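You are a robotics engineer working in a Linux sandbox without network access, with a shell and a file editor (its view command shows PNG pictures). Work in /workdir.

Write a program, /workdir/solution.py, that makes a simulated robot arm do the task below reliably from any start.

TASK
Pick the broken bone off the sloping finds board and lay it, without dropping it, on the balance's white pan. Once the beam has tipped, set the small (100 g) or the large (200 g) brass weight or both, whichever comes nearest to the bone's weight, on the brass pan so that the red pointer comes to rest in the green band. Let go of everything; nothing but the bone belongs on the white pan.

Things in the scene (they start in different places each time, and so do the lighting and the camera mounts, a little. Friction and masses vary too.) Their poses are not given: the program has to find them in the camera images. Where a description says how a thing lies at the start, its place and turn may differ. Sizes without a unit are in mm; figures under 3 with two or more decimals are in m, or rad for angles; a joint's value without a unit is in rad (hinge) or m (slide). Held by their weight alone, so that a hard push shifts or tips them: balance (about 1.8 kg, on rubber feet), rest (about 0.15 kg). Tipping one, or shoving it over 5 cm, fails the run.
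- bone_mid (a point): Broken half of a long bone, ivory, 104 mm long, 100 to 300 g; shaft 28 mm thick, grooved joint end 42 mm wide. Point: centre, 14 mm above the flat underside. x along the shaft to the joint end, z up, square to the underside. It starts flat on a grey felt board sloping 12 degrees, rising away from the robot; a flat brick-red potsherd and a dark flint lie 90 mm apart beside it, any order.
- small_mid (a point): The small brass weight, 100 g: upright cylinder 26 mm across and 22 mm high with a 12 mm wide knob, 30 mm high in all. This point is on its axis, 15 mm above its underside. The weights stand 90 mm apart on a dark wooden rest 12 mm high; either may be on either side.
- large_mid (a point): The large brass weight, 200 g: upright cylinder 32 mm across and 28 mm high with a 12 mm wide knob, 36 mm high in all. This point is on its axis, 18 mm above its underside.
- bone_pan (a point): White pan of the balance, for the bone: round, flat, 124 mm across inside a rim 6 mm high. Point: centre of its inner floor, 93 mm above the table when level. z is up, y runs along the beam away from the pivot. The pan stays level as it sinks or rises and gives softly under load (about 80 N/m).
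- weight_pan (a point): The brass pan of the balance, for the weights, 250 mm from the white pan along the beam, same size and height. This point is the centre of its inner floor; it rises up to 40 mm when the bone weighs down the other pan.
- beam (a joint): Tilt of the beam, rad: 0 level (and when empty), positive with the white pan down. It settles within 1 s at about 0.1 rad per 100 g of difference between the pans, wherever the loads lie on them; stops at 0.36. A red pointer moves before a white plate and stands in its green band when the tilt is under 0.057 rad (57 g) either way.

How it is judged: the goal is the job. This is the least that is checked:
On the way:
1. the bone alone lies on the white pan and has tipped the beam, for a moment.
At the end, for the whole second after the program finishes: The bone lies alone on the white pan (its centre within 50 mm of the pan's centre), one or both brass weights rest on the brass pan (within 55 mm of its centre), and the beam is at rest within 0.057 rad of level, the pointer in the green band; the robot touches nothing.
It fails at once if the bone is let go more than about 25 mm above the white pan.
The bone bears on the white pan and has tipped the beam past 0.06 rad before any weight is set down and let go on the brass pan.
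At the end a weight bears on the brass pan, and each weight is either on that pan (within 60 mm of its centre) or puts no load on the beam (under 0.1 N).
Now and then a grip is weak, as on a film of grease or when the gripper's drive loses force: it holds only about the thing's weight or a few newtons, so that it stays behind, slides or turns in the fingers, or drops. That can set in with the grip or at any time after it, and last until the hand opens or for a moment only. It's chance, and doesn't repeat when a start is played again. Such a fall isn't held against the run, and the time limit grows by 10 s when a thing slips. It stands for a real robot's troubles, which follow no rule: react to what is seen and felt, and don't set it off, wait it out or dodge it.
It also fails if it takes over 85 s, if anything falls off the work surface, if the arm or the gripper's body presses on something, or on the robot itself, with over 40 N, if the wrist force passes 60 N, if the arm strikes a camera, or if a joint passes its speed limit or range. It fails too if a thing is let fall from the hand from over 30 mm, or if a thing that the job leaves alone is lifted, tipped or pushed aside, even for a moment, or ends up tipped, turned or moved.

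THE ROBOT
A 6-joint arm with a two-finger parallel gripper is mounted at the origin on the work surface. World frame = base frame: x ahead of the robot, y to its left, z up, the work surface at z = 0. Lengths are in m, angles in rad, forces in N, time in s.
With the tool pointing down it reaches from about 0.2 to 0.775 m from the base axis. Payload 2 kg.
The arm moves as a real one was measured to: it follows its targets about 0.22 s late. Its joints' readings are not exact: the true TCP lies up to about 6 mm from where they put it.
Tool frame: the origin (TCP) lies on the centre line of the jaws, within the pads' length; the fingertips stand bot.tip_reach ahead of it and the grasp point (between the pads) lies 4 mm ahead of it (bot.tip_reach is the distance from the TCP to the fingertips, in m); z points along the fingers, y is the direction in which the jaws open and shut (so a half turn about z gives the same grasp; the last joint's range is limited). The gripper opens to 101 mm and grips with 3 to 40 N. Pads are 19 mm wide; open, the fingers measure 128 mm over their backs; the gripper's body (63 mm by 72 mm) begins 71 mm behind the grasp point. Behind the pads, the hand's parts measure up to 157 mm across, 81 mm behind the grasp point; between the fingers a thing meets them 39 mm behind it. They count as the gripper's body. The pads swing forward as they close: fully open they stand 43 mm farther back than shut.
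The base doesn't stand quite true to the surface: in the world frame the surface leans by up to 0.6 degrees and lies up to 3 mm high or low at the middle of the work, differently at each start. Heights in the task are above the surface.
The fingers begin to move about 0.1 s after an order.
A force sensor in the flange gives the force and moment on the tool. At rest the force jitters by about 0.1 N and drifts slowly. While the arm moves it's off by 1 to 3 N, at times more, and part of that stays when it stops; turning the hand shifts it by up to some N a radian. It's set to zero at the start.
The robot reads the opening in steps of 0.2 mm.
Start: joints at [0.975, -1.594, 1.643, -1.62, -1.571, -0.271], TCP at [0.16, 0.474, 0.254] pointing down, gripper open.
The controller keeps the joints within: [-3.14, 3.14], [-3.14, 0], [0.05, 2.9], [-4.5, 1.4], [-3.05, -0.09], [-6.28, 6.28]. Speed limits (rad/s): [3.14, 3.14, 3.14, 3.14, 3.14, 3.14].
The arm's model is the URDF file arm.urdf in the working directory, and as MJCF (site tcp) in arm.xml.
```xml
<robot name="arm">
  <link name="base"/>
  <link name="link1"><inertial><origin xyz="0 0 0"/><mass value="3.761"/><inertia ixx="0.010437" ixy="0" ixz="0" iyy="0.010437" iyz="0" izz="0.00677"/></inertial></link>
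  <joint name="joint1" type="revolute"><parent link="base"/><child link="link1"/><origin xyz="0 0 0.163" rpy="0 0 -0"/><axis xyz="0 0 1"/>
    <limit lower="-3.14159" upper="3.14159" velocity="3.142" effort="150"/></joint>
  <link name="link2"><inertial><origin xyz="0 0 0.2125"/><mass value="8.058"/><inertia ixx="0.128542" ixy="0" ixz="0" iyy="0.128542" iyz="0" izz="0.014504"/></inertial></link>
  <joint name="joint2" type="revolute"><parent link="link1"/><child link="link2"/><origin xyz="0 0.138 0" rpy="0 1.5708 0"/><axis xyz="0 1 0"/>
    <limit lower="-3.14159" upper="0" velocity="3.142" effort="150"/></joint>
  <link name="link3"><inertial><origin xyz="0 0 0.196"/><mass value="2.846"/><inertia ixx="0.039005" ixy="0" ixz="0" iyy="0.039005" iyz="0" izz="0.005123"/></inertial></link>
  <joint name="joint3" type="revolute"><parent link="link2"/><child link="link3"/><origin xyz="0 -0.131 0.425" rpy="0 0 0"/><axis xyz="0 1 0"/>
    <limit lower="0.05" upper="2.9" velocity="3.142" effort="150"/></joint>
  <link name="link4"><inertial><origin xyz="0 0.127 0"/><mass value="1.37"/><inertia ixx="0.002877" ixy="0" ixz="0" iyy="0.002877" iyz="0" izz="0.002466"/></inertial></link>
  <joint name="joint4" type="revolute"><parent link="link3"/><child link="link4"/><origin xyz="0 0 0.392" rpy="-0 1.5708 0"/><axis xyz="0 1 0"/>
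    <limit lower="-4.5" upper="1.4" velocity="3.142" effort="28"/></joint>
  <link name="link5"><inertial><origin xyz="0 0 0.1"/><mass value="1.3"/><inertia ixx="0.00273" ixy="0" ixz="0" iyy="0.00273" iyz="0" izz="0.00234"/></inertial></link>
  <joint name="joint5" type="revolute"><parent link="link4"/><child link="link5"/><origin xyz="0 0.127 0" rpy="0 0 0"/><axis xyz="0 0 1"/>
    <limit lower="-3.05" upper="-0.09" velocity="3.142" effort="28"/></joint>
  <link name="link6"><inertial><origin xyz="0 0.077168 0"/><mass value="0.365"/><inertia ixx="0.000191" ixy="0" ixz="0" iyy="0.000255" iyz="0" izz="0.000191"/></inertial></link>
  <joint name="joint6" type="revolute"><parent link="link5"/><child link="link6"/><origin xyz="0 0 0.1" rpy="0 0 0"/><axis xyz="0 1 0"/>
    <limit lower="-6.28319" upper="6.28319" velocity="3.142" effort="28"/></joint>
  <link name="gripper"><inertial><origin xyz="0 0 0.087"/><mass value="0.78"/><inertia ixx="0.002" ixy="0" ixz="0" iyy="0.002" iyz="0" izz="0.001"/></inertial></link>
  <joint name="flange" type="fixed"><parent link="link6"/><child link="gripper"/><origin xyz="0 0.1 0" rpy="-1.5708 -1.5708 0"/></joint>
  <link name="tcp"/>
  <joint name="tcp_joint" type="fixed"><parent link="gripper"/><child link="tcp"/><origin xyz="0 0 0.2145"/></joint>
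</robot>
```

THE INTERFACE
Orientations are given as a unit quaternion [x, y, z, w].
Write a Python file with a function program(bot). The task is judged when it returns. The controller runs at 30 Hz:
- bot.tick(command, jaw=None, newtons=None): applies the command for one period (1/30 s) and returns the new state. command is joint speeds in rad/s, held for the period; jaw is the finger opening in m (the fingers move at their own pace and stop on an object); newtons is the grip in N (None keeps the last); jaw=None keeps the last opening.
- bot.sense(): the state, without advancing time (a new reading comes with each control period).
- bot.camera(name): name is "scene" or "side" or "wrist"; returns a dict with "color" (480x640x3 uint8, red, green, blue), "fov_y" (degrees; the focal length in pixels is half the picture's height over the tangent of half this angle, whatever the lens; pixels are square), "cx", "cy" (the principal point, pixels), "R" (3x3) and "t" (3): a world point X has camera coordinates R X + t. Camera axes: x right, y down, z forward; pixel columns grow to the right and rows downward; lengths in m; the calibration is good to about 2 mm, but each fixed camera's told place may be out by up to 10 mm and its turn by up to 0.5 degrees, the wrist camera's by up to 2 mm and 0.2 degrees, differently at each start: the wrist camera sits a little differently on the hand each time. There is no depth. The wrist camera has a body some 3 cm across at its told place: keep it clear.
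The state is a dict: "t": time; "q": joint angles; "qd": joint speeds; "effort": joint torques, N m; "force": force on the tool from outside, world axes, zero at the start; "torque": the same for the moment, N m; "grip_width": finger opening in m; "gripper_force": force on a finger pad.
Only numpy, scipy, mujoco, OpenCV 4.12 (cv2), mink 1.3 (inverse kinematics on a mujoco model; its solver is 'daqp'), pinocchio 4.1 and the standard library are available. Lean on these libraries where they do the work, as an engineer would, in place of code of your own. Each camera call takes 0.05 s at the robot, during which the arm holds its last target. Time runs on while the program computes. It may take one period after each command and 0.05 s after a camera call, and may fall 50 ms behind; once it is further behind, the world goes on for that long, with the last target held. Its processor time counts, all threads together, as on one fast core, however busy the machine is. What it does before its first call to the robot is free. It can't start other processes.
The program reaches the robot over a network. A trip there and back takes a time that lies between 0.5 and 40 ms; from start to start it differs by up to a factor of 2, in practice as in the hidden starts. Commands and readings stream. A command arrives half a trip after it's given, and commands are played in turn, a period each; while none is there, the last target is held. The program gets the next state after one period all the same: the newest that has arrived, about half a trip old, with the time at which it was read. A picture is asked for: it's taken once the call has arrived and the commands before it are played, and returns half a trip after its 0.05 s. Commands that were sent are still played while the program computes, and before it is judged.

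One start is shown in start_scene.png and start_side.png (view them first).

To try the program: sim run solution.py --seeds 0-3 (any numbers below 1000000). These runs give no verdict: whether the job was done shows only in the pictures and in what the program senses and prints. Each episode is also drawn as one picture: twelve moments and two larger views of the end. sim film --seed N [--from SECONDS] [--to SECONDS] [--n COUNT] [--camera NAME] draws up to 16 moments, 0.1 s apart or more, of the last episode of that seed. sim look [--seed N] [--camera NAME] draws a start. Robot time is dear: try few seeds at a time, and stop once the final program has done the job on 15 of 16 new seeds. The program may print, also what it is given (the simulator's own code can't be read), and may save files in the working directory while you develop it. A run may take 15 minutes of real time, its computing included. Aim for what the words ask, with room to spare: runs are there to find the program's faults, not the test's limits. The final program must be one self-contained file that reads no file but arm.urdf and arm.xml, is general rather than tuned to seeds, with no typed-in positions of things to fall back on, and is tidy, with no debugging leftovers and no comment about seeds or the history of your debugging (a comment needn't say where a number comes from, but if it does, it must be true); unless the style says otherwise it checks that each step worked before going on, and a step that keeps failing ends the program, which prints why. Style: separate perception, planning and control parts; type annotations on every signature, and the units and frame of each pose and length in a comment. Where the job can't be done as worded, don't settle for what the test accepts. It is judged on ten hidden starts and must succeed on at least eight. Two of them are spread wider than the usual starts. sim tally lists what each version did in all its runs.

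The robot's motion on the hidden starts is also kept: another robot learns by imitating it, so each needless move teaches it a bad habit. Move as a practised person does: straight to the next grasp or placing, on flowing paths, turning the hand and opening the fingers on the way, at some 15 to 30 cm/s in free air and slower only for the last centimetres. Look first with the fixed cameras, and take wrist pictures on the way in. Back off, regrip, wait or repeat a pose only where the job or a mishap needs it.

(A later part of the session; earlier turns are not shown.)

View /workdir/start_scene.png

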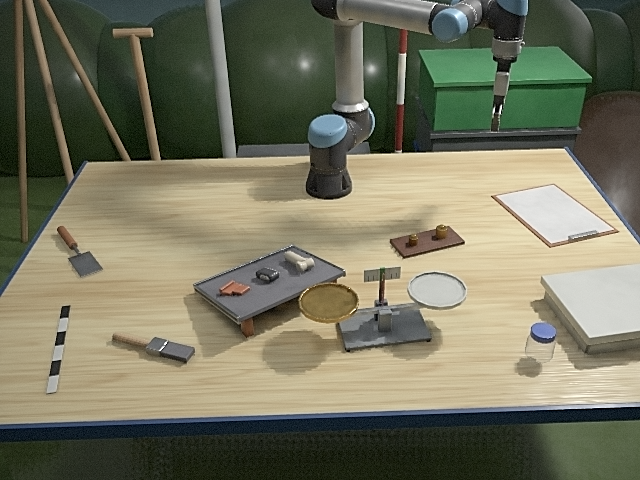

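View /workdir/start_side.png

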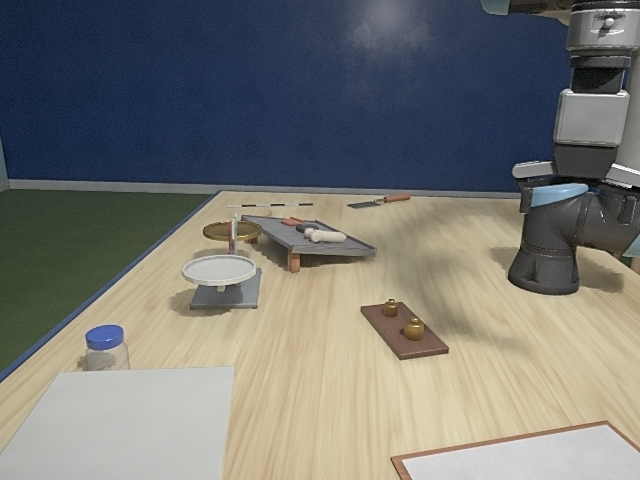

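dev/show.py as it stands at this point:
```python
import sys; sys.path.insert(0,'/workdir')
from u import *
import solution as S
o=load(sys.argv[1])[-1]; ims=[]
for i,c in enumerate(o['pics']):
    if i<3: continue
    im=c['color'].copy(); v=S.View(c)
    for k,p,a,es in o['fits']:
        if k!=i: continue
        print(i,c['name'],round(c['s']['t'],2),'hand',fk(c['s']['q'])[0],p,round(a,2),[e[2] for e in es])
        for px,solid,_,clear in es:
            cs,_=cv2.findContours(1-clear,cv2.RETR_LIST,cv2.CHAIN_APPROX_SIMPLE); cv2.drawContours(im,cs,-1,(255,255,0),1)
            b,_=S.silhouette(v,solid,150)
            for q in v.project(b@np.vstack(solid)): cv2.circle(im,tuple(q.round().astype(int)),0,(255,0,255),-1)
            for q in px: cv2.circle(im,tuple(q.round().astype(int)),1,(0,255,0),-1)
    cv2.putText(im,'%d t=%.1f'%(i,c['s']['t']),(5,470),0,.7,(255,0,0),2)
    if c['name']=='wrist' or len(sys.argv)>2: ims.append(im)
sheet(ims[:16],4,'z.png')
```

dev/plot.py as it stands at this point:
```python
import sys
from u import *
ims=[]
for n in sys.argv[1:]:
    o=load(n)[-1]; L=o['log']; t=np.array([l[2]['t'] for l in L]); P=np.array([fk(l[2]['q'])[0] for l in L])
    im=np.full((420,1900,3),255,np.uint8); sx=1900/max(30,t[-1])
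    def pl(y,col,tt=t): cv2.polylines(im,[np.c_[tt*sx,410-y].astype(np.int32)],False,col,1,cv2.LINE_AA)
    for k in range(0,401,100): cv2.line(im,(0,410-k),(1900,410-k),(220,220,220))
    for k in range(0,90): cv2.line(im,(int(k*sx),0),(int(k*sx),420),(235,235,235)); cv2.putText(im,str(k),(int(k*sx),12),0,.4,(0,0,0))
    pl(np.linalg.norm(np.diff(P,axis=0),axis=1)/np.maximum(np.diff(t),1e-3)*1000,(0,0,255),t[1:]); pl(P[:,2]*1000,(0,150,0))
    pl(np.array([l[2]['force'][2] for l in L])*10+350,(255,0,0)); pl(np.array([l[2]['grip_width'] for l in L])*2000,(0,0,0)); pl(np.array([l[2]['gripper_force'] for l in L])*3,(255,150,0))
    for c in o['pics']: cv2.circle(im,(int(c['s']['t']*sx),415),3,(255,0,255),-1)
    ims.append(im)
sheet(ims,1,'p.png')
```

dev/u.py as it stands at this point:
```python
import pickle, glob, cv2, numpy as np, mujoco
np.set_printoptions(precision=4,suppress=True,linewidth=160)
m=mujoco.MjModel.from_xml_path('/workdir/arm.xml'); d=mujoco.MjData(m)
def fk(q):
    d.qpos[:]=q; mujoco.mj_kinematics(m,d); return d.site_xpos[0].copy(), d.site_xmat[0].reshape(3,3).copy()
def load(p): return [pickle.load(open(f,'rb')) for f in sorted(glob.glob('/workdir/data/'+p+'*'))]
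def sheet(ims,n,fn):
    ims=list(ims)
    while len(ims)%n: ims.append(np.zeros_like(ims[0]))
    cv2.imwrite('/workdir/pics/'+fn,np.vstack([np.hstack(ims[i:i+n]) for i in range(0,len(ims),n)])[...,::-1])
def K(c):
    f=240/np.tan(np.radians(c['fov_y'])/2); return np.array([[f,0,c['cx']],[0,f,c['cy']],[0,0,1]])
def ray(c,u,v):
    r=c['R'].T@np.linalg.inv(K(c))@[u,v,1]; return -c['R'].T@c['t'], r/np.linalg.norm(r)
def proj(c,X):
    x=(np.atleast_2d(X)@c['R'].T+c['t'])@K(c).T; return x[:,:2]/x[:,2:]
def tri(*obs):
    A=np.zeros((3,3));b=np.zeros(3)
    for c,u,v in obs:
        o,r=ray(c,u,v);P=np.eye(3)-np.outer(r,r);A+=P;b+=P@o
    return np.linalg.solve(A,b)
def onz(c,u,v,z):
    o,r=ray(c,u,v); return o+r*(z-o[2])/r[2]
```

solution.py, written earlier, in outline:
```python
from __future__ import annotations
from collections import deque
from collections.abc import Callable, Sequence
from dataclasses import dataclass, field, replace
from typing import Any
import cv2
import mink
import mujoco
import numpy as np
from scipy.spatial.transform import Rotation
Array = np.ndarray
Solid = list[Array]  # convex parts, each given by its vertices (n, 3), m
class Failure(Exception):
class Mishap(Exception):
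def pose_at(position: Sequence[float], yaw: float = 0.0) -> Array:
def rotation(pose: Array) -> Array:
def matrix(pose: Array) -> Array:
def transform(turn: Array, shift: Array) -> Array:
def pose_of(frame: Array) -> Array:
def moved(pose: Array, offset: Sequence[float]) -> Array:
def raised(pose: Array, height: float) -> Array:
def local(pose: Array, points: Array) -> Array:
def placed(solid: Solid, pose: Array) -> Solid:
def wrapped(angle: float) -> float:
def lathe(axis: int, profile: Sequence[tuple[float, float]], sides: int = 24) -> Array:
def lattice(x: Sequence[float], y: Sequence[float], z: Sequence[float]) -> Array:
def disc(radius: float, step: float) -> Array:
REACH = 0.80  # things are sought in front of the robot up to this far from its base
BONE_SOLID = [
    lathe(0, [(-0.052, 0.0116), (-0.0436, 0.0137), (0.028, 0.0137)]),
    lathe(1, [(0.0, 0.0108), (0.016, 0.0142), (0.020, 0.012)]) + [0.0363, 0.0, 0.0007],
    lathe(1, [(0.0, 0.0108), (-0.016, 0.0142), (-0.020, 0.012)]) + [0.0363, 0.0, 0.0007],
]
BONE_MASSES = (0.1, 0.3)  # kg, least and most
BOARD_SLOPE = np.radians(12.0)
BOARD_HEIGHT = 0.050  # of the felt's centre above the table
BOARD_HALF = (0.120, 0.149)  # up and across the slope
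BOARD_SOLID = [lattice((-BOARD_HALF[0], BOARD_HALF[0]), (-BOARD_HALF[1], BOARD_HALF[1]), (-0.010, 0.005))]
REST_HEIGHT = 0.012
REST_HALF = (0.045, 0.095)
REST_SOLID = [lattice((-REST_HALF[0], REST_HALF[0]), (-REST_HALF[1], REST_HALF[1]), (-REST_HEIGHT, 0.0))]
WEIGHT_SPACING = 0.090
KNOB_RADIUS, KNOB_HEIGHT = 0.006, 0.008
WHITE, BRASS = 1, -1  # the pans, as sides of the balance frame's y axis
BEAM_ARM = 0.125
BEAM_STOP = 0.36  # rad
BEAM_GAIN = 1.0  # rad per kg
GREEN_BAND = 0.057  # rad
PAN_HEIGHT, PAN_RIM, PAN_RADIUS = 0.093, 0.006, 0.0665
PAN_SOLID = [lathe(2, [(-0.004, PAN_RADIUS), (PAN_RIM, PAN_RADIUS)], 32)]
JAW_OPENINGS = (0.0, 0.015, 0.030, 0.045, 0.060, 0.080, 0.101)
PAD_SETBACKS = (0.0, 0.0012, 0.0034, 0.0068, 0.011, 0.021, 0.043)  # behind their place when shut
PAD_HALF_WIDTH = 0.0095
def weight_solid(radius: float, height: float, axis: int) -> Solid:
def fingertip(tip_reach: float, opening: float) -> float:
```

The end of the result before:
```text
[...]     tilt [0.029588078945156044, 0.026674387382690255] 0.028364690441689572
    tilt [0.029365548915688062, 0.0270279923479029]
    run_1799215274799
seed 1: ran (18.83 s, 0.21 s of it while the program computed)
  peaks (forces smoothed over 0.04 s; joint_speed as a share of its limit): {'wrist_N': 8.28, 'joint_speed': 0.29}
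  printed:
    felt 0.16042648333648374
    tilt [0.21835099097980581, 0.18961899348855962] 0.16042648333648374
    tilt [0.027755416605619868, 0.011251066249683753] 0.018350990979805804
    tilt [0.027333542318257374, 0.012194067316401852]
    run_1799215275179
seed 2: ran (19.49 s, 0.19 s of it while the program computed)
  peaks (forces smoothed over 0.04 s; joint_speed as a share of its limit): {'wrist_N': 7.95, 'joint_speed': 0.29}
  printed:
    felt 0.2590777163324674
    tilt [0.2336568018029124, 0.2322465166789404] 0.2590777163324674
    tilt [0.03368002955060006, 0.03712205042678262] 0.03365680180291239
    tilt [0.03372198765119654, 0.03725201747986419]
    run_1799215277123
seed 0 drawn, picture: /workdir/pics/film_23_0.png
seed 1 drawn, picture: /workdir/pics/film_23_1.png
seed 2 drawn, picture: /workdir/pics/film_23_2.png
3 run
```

```bash
cd /workdir; python dev/show.py run_1799215275179 all; python dev/plot.py run_1799215274799 run_1799215275179 run_1799215277123
```

View /workdir/pics/film_23_1.png

View /workdir/pics/z.png

View /workdir/pics/p.png

```text
3 wrist 3.32 hand [ 0.4637 -0.1604  0.1647] [ 0.524  -0.2888  0.0642  0.0294  0.0164 -0.2088] 0.93 [61]
4 wrist 3.94 hand [ 0.5123 -0.2813  0.1307] [ 0.5234 -0.2872  0.0664  0.0305  0.0164 -0.2088] 0.94 [62]
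5 wrist 7.62 hand [0.5575 0.2162 0.1436] [ 0.6697  0.1158  0.096  -0.0647  0.      0.      0.    ] 0.8 [40]
6 wrist 8.07 hand [0.6548 0.2354 0.1448] [ 0.6705  0.1158  0.0967 -0.0647  0.      0.      0.    ] 0.85 [71]
7 scene 10.49 hand [0.5932 0.2511 0.1423] [ 0.6745  0.1092  0.0889 -0.0647  0.      0.      0.2184] 0.89 [90, 90]
8 side 10.55 hand [0.5789 0.253  0.1392] [ 0.6634  0.1162  0.0889 -0.0647  0.      0.      0.1896] 0.48 [90]
9 wrist 10.9 hand [0.5142 0.2614 0.1239] [0.4822 0.2642 0.0378 0.     0.     0.    ] 0.52 [65]
10 wrist 11.35 hand [0.4833 0.2646 0.1041] [0.4822 0.2647 0.0378 0.     0.     0.    ] 0.46 [65]
11 wrist 14.44 hand [0.5524 0.0242 0.1734] [ 0.666   0.1147  0.0963 -0.0647  0.      0.      0.2184] 1.0 [43]
12 wrist 14.82 hand [0.6308 0.0003 0.1732] [ 0.6662  0.1146  0.0962 -0.0647  0.      0.      0.2184] 0.92 [74]
13 scene 17.38 hand [ 0.6581 -0.0101  0.1843] [ 0.6745  0.1092  0.0889 -0.0647  0.      0.      0.0278] 0.92 [90, 90]
14 side 17.43 hand [ 0.6581 -0.0101  0.1844] [ 0.6634  0.1162  0.0889 -0.0647  0.      0.      0.0113] 0.64 [90]
15 scene 17.48 hand [ 0.6581 -0.0101  0.1845] [ 0.6745  0.1092  0.0889 -0.0647  0.      0.      0.0273] 0.91 [90, 90]
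16 side 17.53 hand [ 0.6581 -0.0101  0.1846] [ 0.6634  0.1162  0.0889 -0.0647  0.      0.      0.0122] 0.63 [90]
```

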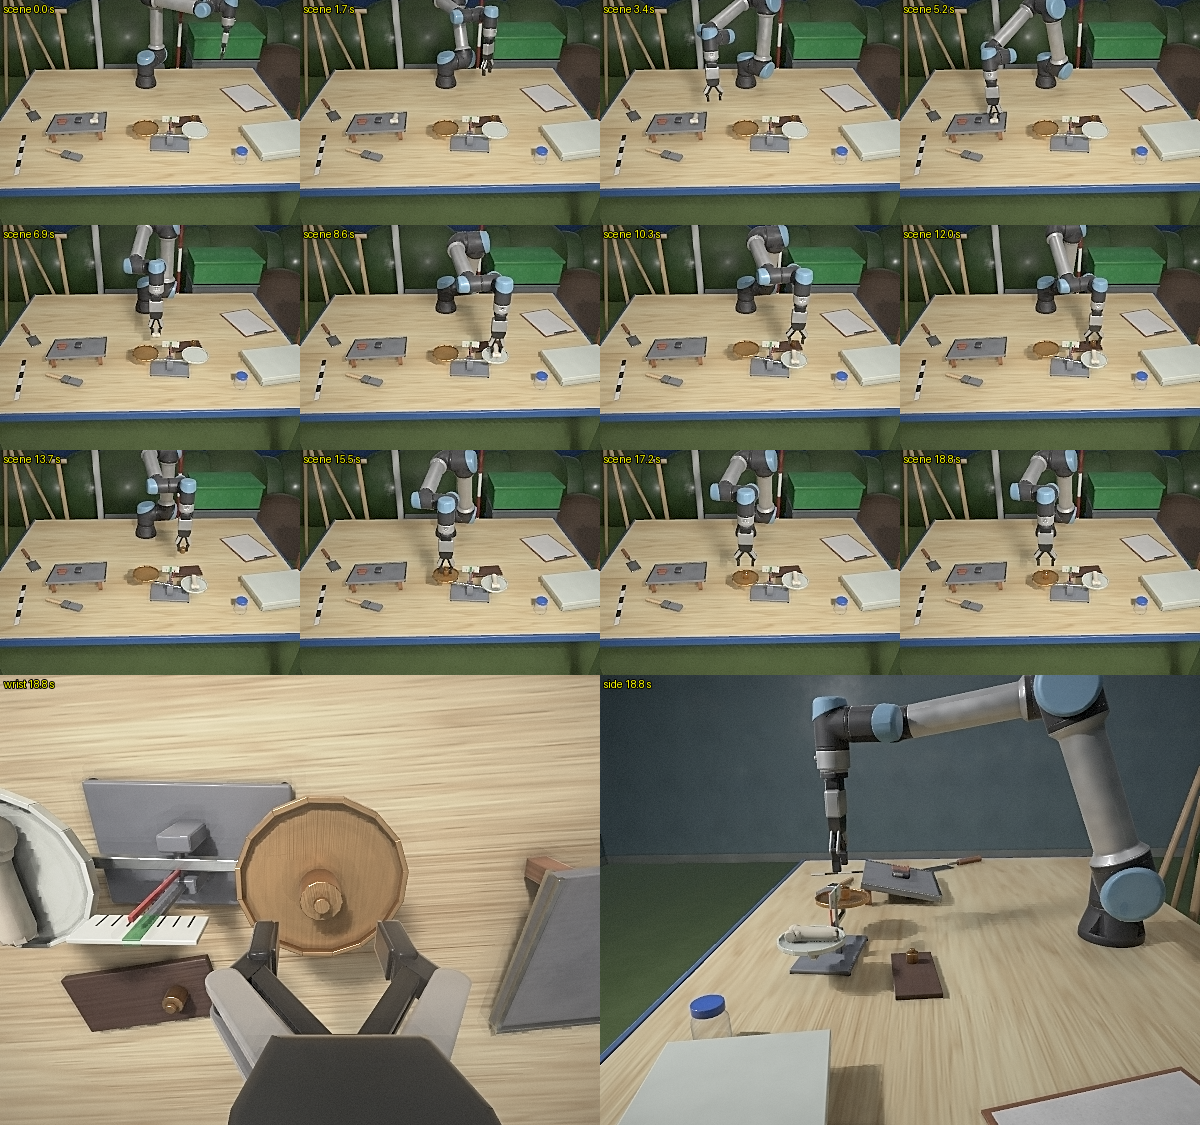

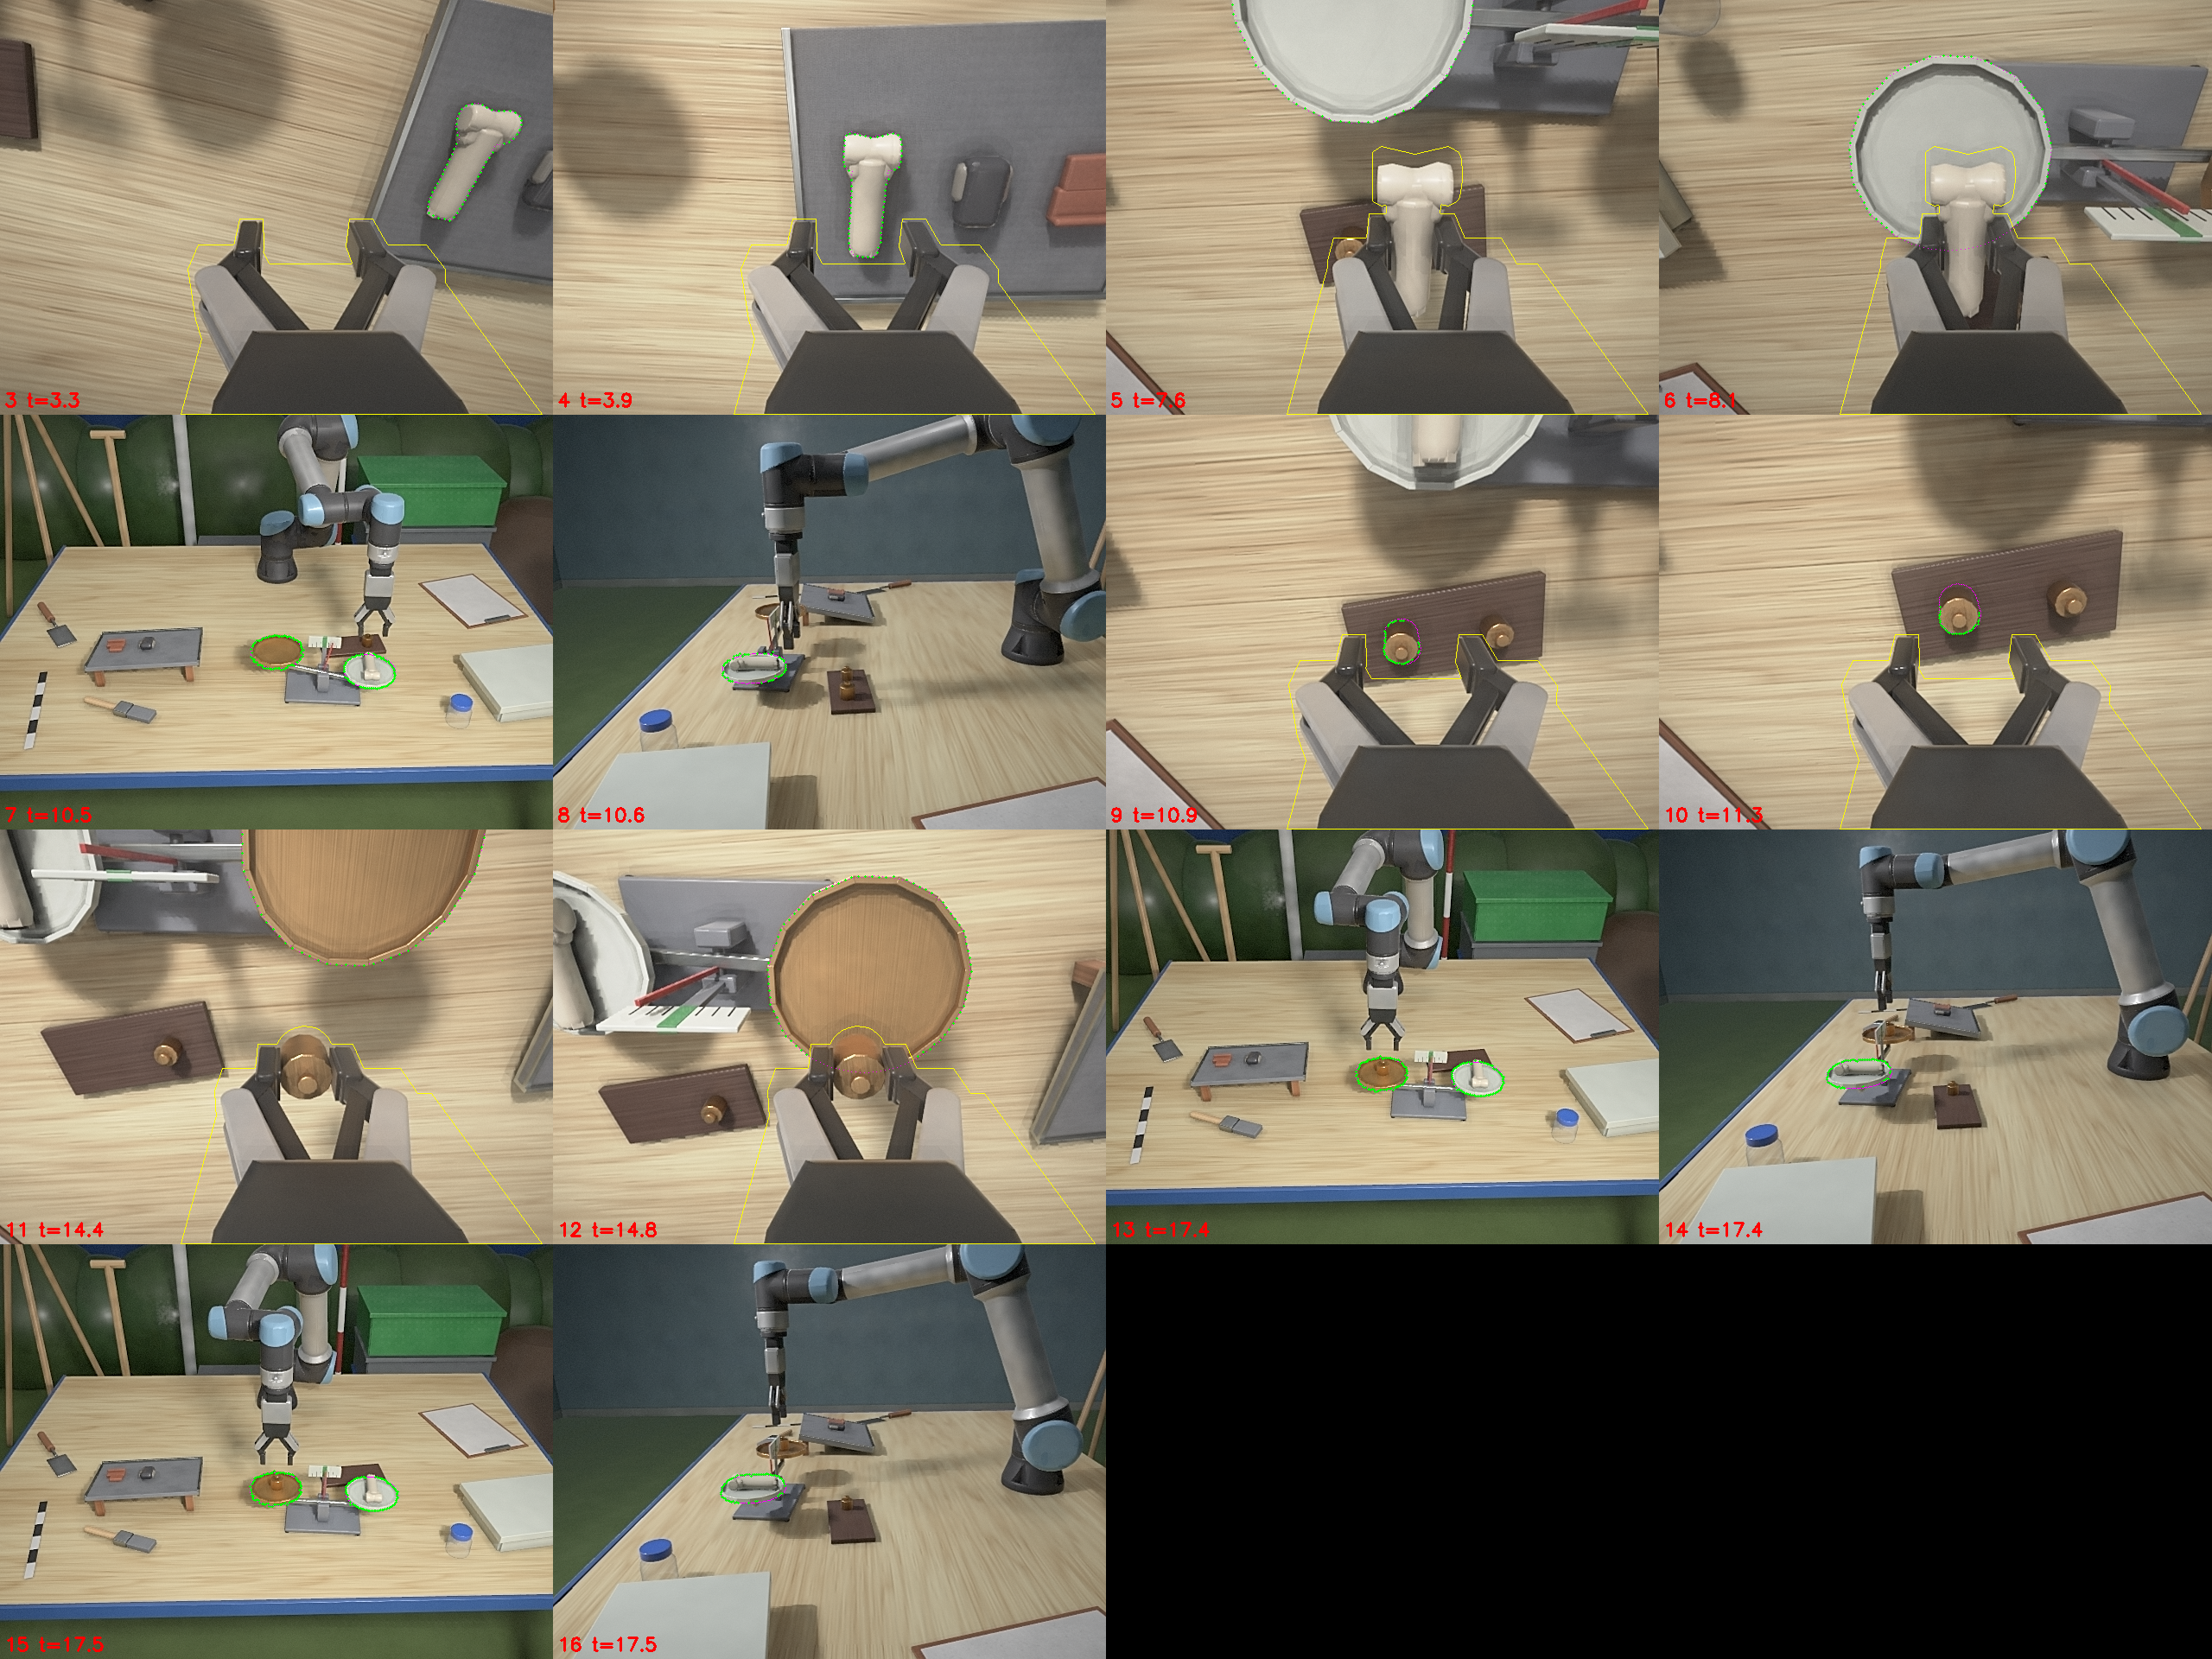

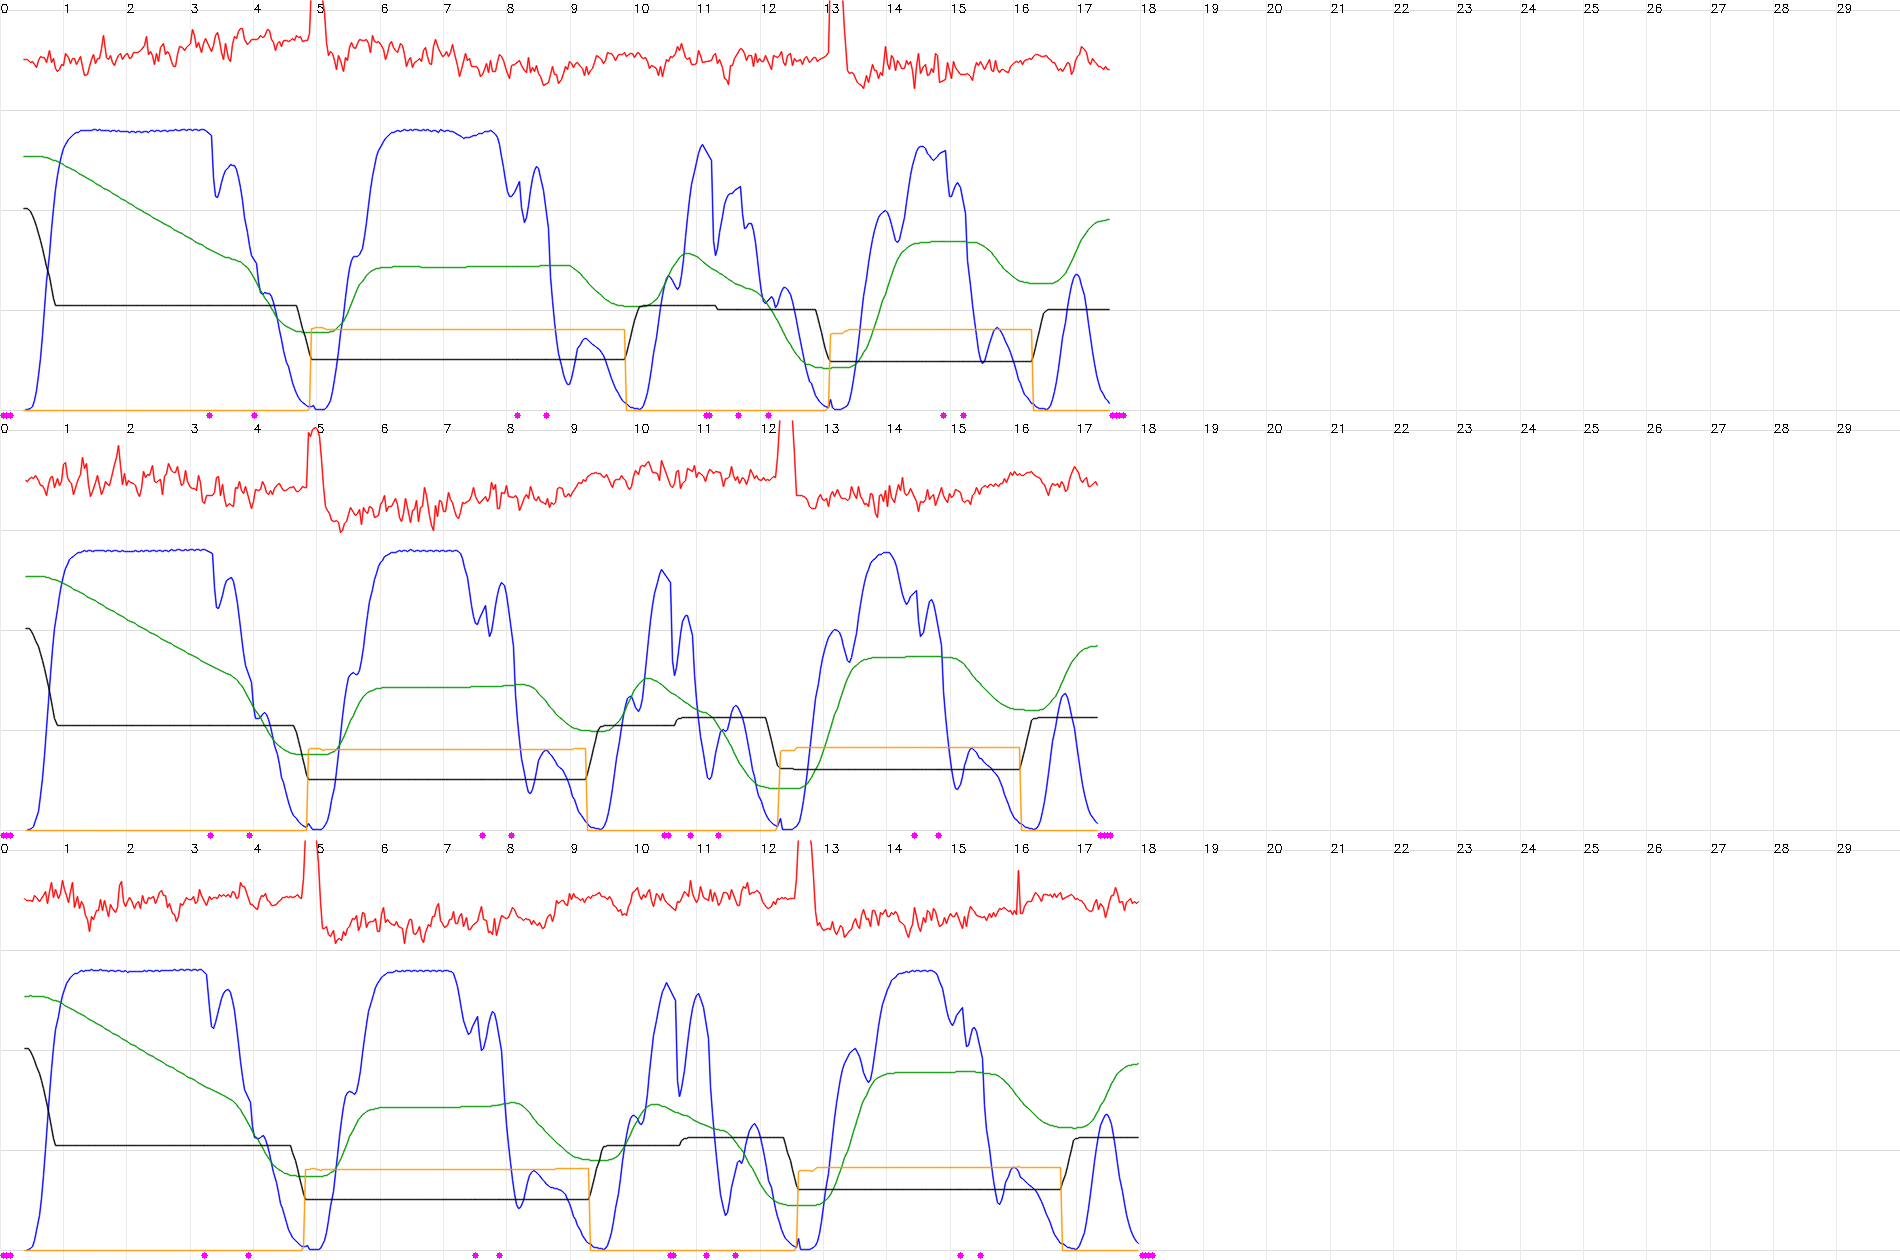

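```bash
cd /workdir; cat > dev/t5.py <<'E'
import sys; sys.path.insert(0,'/workdir')
from u import *
import solution as S, time
def band(v): 
    L=np.log(v.image[...,0]+.05); return cv2.GaussianBlur(L,(0,0),.7)-cv2.GaussianBlur(L,(0,0),2.)
ims=[]
for o in load('run'):
    z={'scene':o['fits'][0][1][:6],'side':o['fits'][1][1][:6]}; v0={n:S.View(o['pics'][i]) for i,n in enumerate(z)}
    for k,p,a,es in o['fits']:
        c=o['pics'][k]
        if k>2 and c['name']=='wrist' and len(p)==6 and p[2]<.045: ims.append(cv2.resize(cv2.getRectSubPix(c['color'],(100,100),tuple(proj(c,p[:3])[0])),None,fx=3,fy=3,interpolation=cv2.INTER_CUBIC))
        if k<3 or c['name']=='wrist': continue
        n=c['name']; v=S.View(c); A=band(v0[n]); B=band(v); out=[]
        for rmax in (.065,.068):
          for side in (1,-1):
            ring=S.lathe(2,[(.006,r) for r in np.linspace(.056,rmax,7)]+[(0,rmax-.002),(.003,rmax-.002)],120)
            g=lambda I,t,vv:cv2.remap(I,vv.project(S.placed([ring],S.pan_pose(z[n],side,t))[0])[None].astype(np.float32),None,cv2.INTER_CUBIC)[0]
            a0=g(A,0,v0[n]); T=p[6]+np.arange(-.04,.0401,.001)
            sc=[np.corrcoef(np.tanh(a0/.1),np.tanh(g(B,t,v)/.1))[0,1] for t in T]
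            out+=[T[np.argmax(sc)],max(sc)]
        print(n,round(c['s']['t'],1),round(p[6],4),np.round(out,3))
    print()
sheet(ims,6,'z.png')
E
python dev/t5.py
```

View /workdir/pics/z.png

```text
scene 11.2 0.1284 [0.124 0.546 0.124 0.802 0.128 0.511 0.124 0.806]
side 11.2 0.1242 [0.127 0.762 0.12  0.194 0.127 0.814 0.11  0.184]
scene 17.6 0.0296 [0.029 0.753 0.027 0.933 0.03  0.762 0.028 0.918]
side 17.6 0.0267 [0.029 0.796 0.029 0.737 0.028 0.855 0.026 0.728]
scene 17.7 0.0294 [0.027 0.756 0.027 0.929 0.029 0.762 0.027 0.917]
side 17.7 0.027 [0.029 0.788 0.028 0.742 0.028 0.849 0.025 0.732]

scene 10.5 0.2184 [0.215 0.86  0.217 0.907 0.215 0.795 0.218 0.867]
side 10.6 0.1896 [0.219 0.573 0.224 0.397 0.218 0.595 0.223 0.413]
scene 17.4 0.0278 [0.024 0.9   0.022 0.909 0.023 0.867 0.022 0.892]
side 17.4 0.0113 [0.024 0.632 0.023 0.802 0.022 0.648 0.023 0.807]
scene 17.5 0.0273 [0.022 0.901 0.022 0.902 0.022 0.863 0.022 0.889]
side 17.5 0.0122 [0.024 0.62  0.023 0.799 0.023 0.638 0.023 0.804]

scene 10.6 0.2337 [0.223 0.718 0.23  0.767 0.225 0.673 0.235 0.717]
side 10.6 0.2322 [0.236 0.639 0.237 0.323 0.235 0.643 0.233 0.305]
scene 18.0 0.0337 [0.038 0.763 0.035 0.925 0.037 0.752 0.036 0.914]
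side 18.1 0.0371 [0.036 0.667 0.02  0.63  0.036 0.714 0.018 0.613]
scene 18.1 0.0337 [0.037 0.766 0.034 0.924 0.037 0.756 0.035 0.913]
side 18.2 0.0373 [0.035 0.661 0.019 0.629 0.035 0.712 0.018 0.613]
```

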